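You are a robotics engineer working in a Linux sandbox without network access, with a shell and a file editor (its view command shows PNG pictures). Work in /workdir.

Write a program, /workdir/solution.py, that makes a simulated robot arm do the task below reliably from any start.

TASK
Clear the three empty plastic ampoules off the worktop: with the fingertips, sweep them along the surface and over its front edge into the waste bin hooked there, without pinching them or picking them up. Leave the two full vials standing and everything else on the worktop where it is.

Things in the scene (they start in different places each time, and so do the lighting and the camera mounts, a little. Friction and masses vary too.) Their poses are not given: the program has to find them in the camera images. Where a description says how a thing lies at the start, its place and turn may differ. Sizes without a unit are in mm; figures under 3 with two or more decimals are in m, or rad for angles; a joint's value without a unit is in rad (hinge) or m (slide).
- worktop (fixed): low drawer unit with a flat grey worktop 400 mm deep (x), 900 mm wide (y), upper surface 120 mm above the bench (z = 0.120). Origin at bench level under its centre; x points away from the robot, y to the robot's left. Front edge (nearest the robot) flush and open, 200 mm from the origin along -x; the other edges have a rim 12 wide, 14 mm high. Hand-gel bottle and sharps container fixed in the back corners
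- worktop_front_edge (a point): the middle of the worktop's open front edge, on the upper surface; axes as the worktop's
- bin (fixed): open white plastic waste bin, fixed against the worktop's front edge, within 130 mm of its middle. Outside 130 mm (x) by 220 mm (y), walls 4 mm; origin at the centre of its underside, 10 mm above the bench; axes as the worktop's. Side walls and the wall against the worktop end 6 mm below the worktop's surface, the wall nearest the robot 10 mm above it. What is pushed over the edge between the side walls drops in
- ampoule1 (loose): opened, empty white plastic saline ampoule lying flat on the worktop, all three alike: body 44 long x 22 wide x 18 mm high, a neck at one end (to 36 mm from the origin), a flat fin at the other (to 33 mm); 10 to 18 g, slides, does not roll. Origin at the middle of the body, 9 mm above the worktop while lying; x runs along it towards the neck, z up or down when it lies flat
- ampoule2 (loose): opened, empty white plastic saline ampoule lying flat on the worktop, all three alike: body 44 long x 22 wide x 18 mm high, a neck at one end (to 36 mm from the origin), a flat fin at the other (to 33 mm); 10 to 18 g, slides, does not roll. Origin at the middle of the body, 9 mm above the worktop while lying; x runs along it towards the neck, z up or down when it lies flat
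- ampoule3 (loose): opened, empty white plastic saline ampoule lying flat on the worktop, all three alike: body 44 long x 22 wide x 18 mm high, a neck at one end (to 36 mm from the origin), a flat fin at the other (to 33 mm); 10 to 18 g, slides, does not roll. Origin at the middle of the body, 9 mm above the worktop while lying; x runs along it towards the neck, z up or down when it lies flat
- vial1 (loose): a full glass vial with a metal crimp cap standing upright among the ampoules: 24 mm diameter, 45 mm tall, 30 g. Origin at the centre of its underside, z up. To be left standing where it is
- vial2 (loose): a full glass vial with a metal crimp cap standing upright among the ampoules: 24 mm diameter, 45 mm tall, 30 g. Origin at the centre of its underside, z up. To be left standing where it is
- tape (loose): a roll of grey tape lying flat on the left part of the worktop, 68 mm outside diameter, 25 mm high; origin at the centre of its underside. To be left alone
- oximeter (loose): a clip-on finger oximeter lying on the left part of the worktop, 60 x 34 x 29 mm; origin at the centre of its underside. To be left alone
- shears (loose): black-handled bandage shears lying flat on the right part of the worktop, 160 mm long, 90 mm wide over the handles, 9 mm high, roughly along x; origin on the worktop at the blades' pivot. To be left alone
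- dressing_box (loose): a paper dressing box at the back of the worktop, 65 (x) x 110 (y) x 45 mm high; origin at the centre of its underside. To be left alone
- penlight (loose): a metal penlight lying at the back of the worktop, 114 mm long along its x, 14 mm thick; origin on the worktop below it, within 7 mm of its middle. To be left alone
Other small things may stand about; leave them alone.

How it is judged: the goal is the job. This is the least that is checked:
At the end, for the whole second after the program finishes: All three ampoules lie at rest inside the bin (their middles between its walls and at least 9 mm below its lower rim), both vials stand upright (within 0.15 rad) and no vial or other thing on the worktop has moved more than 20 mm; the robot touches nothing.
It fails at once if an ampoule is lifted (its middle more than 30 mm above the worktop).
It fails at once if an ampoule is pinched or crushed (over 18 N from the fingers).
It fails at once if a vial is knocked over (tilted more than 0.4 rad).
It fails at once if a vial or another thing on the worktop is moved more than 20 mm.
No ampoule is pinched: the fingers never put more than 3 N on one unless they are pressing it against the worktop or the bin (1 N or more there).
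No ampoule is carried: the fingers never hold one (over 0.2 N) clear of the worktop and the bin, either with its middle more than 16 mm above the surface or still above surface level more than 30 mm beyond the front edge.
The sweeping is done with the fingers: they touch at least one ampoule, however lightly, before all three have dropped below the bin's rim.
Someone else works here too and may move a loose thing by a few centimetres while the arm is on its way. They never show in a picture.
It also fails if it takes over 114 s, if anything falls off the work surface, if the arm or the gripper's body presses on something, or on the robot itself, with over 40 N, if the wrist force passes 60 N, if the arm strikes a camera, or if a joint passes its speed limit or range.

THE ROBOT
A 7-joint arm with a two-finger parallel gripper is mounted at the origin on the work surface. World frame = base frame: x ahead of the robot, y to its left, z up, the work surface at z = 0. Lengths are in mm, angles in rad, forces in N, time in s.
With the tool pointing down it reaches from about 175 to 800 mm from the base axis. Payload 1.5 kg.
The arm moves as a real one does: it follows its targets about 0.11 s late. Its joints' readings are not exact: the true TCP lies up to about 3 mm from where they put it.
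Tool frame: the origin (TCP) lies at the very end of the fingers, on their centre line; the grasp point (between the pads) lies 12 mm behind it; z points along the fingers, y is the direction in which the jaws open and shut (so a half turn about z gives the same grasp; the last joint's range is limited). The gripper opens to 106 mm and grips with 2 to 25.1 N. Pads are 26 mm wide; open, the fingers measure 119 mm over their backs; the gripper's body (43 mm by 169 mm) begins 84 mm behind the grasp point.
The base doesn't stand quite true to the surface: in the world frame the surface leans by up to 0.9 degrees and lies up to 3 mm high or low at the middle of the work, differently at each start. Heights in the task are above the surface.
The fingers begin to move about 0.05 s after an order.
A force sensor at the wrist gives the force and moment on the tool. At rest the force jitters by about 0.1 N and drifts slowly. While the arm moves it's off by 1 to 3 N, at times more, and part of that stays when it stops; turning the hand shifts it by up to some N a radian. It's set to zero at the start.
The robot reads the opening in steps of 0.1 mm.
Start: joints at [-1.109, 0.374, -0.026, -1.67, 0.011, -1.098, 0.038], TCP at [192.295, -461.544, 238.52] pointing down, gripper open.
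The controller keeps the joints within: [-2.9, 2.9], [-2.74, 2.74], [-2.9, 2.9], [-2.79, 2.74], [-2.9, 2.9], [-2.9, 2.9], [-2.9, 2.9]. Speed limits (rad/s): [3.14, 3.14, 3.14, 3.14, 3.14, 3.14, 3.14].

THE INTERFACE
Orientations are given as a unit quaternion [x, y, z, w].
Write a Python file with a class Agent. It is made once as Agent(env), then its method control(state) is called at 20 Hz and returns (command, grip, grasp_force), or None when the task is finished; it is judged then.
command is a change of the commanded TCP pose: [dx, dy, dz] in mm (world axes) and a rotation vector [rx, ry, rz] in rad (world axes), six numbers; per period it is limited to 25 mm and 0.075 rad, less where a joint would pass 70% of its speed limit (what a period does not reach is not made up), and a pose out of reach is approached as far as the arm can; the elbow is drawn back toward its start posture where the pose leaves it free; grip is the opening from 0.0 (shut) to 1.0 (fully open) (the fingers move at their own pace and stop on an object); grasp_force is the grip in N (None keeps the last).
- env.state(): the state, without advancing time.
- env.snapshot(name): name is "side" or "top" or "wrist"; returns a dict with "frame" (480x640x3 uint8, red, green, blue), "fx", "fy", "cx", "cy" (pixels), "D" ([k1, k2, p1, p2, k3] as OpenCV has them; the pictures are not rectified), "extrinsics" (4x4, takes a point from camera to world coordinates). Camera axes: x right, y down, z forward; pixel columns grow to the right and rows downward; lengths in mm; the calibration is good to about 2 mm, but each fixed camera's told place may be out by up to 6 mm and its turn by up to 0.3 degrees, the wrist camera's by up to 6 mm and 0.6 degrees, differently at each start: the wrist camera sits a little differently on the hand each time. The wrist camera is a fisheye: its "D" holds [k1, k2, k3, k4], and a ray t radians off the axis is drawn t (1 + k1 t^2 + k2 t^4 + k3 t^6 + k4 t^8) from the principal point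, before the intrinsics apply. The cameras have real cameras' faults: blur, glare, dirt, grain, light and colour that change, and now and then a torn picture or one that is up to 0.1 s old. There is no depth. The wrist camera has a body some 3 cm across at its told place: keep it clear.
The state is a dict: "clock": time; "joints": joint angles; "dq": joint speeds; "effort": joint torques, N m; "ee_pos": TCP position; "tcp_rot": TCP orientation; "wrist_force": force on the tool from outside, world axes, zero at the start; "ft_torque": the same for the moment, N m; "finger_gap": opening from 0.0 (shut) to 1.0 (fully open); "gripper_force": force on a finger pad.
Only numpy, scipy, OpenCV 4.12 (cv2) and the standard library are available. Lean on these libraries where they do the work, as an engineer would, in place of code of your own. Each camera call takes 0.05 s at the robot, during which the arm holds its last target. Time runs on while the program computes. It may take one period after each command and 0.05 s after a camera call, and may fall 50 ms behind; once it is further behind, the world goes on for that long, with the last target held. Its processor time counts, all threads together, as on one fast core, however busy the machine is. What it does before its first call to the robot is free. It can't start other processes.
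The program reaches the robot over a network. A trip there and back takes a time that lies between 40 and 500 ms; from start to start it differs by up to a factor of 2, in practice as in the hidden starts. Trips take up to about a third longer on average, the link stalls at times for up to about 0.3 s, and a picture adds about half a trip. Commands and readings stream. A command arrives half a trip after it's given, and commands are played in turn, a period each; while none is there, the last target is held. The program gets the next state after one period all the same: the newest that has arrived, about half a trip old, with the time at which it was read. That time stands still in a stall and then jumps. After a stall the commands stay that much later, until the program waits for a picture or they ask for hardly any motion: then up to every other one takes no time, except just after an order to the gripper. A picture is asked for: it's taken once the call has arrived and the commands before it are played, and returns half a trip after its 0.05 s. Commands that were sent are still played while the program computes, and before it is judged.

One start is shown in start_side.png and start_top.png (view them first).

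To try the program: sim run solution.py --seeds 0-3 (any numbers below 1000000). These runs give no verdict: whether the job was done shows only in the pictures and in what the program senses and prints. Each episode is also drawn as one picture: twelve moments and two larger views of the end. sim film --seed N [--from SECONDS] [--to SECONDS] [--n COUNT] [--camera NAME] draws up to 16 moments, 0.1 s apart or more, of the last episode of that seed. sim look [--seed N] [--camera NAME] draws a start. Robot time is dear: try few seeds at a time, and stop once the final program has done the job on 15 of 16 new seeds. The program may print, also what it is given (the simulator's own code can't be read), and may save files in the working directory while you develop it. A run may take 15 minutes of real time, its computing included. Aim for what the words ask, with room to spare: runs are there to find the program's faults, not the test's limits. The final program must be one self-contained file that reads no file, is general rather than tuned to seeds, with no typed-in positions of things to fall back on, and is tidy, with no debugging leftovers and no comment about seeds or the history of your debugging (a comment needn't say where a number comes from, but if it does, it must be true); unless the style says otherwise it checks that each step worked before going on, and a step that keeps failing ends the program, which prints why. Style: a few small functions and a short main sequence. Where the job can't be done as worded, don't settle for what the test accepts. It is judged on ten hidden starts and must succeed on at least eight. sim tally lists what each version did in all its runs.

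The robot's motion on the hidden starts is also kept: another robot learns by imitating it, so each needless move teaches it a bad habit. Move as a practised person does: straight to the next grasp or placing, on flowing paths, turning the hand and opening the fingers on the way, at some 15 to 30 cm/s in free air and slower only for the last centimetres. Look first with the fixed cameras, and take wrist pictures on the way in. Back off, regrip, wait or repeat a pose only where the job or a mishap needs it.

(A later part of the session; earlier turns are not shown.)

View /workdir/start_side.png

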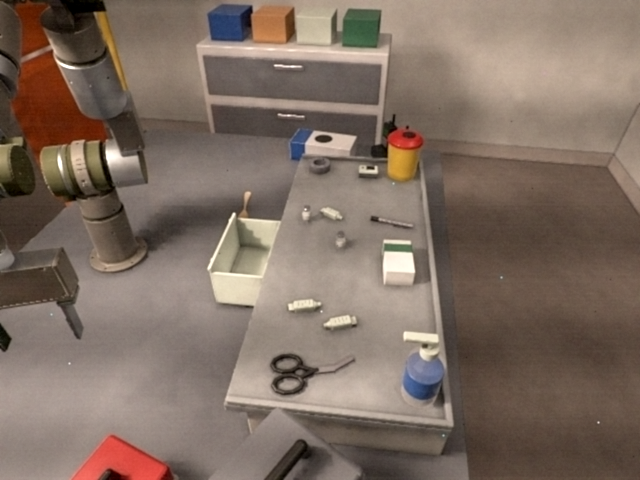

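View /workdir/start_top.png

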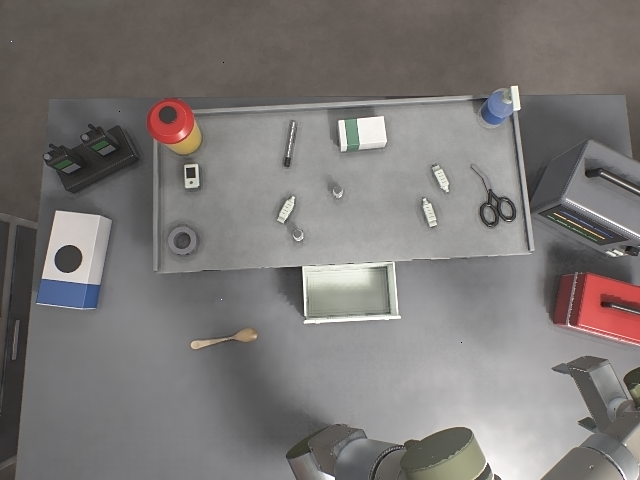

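```bash
cd /workdir; cat > dev/probe.py <<'E'
import pickle, numpy as np
from scipy.spatial.transform import Rotation as R
np.set_printoptions(precision=2,suppress=True,linewidth=150)
class Agent:
    def __init__(s, env):
        s.env=env; s.st=env.state(); s.p=s.st['ee_pos'].copy(); s.r=R.from_quat(s.st['tcp_rot']); s.g=1.; s.gen=s.main(); s.shots=[]; s.log=[]
    def control(s, st):
        s.st=st; s.log.append((st,s.p.copy())); return next(s.gen,None)
    def step(s,p,r):
        c=np.r_[p-s.p,(r*s.r.inv()).as_rotvec()]; s.p,s.r=np.array(p,float),r
        return c,s.g,5.
    def rot(s,yaw): return R.from_euler('xz',[np.pi,yaw])
    def move(s,p,yaw,T):
        p0,r0=s.p.copy(),s.r; d=(s.rot(yaw)*r0.inv()).as_rotvec(); n=int(T*20)
        for i in range(1,n+1):
            u=i/n; u=u*u*(3-2*u); yield s.step(p0+(np.array(p)-p0)*u,R.from_rotvec(d*u)*r0)
    def wait(s,n):
        for _ in range(n): yield s.step(s.p,s.r)
    def snap(s,*names):
        for n in names: s.shots.append((n,s.env.snapshot(n),s.env.state()))
        st=s.env.state(); print('snap',round(st['clock'],2),s.p,st['ee_pos'],st['joints'],(R.from_quat(st['tcp_rot'])*s.r.inv()).as_rotvec()*57.3)
    def main(s):
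        s.snap('wrist')
        s.g=0
        yield from s.move([400,-380,270],-.8,1.2)
        yield from s.move([620,-235,230],0,1.6)
        s.snap('wrist'); yield from s.wait(8); s.snap('wrist','side','top')
        yield from s.move([656,135,185],0,2.2)
        s.snap('wrist'); yield from s.wait(8); s.snap('wrist','side','top')
        yield from s.move([656,135,135],0,.8)
        yield from s.wait(4)
        f0=s.st['wrist_force'][2]
        for i in range(45):
            yield s.step(s.p-[0,0,.6],s.r)
            print(round(s.st['clock'],2),s.p[2].round(1),s.st['ee_pos'],s.st['wrist_force'])
            if s.st['wrist_force'][2]-f0>3: break
        z=s.st['ee_pos'][2]-s.p[2]
        for i in range(8):
            yield from s.wait(1);print(round(s.st['clock'],2),s.p[2].round(1),s.st['ee_pos'],s.st['wrist_force'])
        yield from s.move(s.p+[0,0,8],0,.3); s.snap('wrist','side')
        yield from s.move(s.p+[0,-40,0],0,.8); s.snap('wrist')
        # arc
        c=s.p+[0,-17.5,0]; Rr=45; o=c+[-Rr,0,0]
        for i in range(1,25):
            a=-np.pi/2*i/24; q=o+R.from_euler('z',a).apply(np.array([Rr,17.5,0]))
            yield s.step(q,s.rot(a))
        s.snap('wrist','side','top')
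        yield from s.move(s.p+[-70,50,0],-np.pi/2,1.2); s.snap('wrist','side')
        yield from s.move(s.p+[-110,0,0],-np.pi/2,1.5); s.snap('wrist','side','top')
        yield from s.move(s.p+[0,0,70],-np.pi/2,.8); s.snap('wrist','side','top')
        pickle.dump((s.shots,s.log),open('/workdir/data/probe.pkl','wb'))
E
sim run dev/probe.py --seeds 0-0
python3 - <<'E'
import pickle,cv2,numpy as np
sh,log=pickle.load(open('data/probe.pkl','rb'))
w=[c['frame'][...,::-1] for n,c,s in sh if n=='wrist']
w=w[1:2]+w[3:]
cv2.imwrite('pics/a.png',np.vstack([np.hstack(w[i:i+3]) for i in (0,3,6)]))
w=[c['frame'][...,::-1] for n,c,s in sh if n!='wrist']
cv2.imwrite('pics/b.png',np.vstack([np.hstack(w[i:i+3]) for i in (0,3,6,9)]))
E
```

View /workdir/pics/a.png

View /workdir/pics/b.png

```text
seed 0: ran (22.77 s, 0.07 s of it while the program computed)
  peaks (forces smoothed over 0.04 s; joint_speed as a share of its limit): {'wrist_N': 15.05, 'joint_speed': 0.36}
  printed:
    snap 0.2 [ 191.85 -457.9   235.99] [ 191.83 -457.9   236.  ] [-1.11  0.37 -0.03 -1.68  0.01 -1.1   0.04] [-0. -0. -0.]
    snap 3.33 [ 620. -235.  230.] [ 620.5  -237.92  232.21] [-0.51  0.65  0.32 -1.22 -0.2  -1.29 -0.19] [-0.06 -0.43 -0.01]
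    snap 4.6 [ 620. -235.  230.] [ 620.43 -238.63  232.52] [-0.49  0.65  0.29 -1.21 -0.18 -1.29 -0.21] [-0.1  -0.43 -0.02]
    snap 7.12 [656. 135. 185.] [656.48 130.68 187.52] [ 0.12  0.71  0.21 -1.24 -0.15 -1.2   0.33] [-0.16 -0.45 -0.01]
    snap 8.37 [656. 135. 185.] [656.42 131.37 187.52] [ 0.13  0.71  0.19 -1.23 -0.14 -1.21  0.33] [-0.1  -0.43 -0.02]
    9.41 134.4 [656.17 131.37 137.87] [-0.74 -0.02  0.03]
    9.45 133.8 [656.26 131.38 137.53] [-0.66 -0.01 -0.27]
    9.45 133.2 [656.26 131.38 137.53] [-0.66 -0.01 -0.27]
    9.56 132.6 [656.4  131.33 137.74] [-0.4 -0.1 -0.2]
    9.62 132.0 [656.25 131.3  137.59] [-0.4  -0.2  -0.09]
    9.67 131.4 [656.32 131.34 137.33] [-0.59 -0.48  0.15]
    9.72 130.8 [656.35 131.36 136.84] [-0.87 -0.44 -0.33]
    9.77 130.2 [656.41 131.36 136.24] [-0.7  -0.19 -0.06]
    9.8 129.6 [656.46 131.38 135.84] [-0.58 -0.28 -0.  ]
    9.87 129.0 [656.61 131.4  135.1 ] [-0.64 -0.31 -0.03]
    9.89 128.4 [656.67 131.4  134.82] [-0.92 -0.36  0.06]
    9.94 127.8 [656.79 131.44 134.3 ] [-0.68 -0.11  0.08]
    10.02 127.2 [656.78 131.41 133.4 ] [-0.99 -0.13 -0.2 ]
    10.07 126.6 [656.67 131.41 132.7 ] [-0.65  0.06 -0.12]
    10.11 126.0 [656.61 131.4  132.13] [-0.56 -0.12  0.23]
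    10.15 125.4 [656.57 131.41 131.61] [-0.42  0.43 -0.02]
    10.22 124.8 [656.55 131.39 130.8 ] [-0.84  0.01  0.05]
    10.27 124.2 [656.52 131.39 130.19] [-0.79 -0.26 -0.15]
    10.31 123.6 [656.51 131.39 129.68] [-0.47 -0.48  0.09]
    10.36 123.0 [656.5  131.38 129.08] [-0.5  -0.52  0.13]
    10.42 122.4 [656.49 131.37 128.36] [-0.58  0.06  0.36]
    10.46 121.8 [656.48 131.38 127.86] [-0.43  0.11 -0.19]
    10.5 121.2 [656.48 131.38 127.36] [-0.44  0.01  0.32]
    10.55 120.6 [656.47 131.38 126.75] [-0.46  0.02  0.26]
    10.61 120.0 [656.46 131.37 126.05] [-0.47 -0.29  0.07]
    10.66 119.4 [656.46 131.38 125.45] [-0.13 -0.44  0.34]
    10.72 118.8 [656.46 131.37 124.74] [-0.44 -0.22  0.74]
    10.76 118.2 [656.46 131.38 124.25] [-0.87 -0.31  0.57]
    10.81 117.6 [656.45 131.37 123.64] [-0.8  -0.37  0.33]
    10.86 117.0 [656.62 131.38 123.54] [-1.09 -0.01  2.37]
    10.92 116.4 [656.65 131.39 123.52] [-1.79  0.13  4.24]
    10.95 116.4 [656.65 131.4  123.51] [-2.27  0.14  5.92]
    10.99 116.4 [656.65 131.39 123.49] [-3.05  0.31  7.91]
    11.04 116.4 [656.66 131.39 123.47] [-3.6   0.25  9.79]
    11.09 116.4 [656.66 131.39 123.46] [-4.18  0.28 11.33]
    11.17 116.4 [656.67 131.38 123.46] [-5.18  0.3  13.48]
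    11.21 116.4 [656.66 131.39 123.44] [-5.22  0.33 13.91]
    11.25 116.4 [656.66 131.38 123.45] [-5.24  0.25 14.11]
    11.31 116.4 [656.66 131.38 123.44] [-5.28  0.25 14.15]
    snap 12.19 [656.  135.  124.4] [656.13 131.27 126.26] [ 0.17  0.78  0.12 -1.28 -0.1  -1.08  0.3 ] [-0.11 -0.38 -0.02]
    snap 13.28 [656.   95.  124.4] [656.55  91.15 127.01] [ 0.11  0.77  0.11 -1.31 -0.09 -1.07  0.24] [-0.11 -0.45 -0.06]
    snap 15.33 [628.5  32.5 124.4] [629.01  28.91 127.02] [ 0.2   0.79 -0.21 -1.33  0.16 -1.05  1.54] [-0.43  0.09 -0.01]
    snap 17.16 [558.5  82.5 124.4] [559.    78.98 126.89] [ 0.29  0.66 -0.15 -1.57  0.11 -0.93  1.67] [-0.45  0.1  -0.01]
    snap 19.61 [448.5  82.5 124.4] [448.96  78.93 126.91] [ 0.35  0.48 -0.15 -1.9   0.09 -0.78  1.72] [-0.44  0.1  -0.01]
    snap 21.32 [448.5  82.5 194.4] [448.9   78.83 196.9 ] [ 0.34  0.37 -0.14 -1.82  0.05 -0.96  1.75] [-0.44  0.11 -0.03]
seed 0 drawn, picture: /workdir/pics/film_18_0.png
1 run
```

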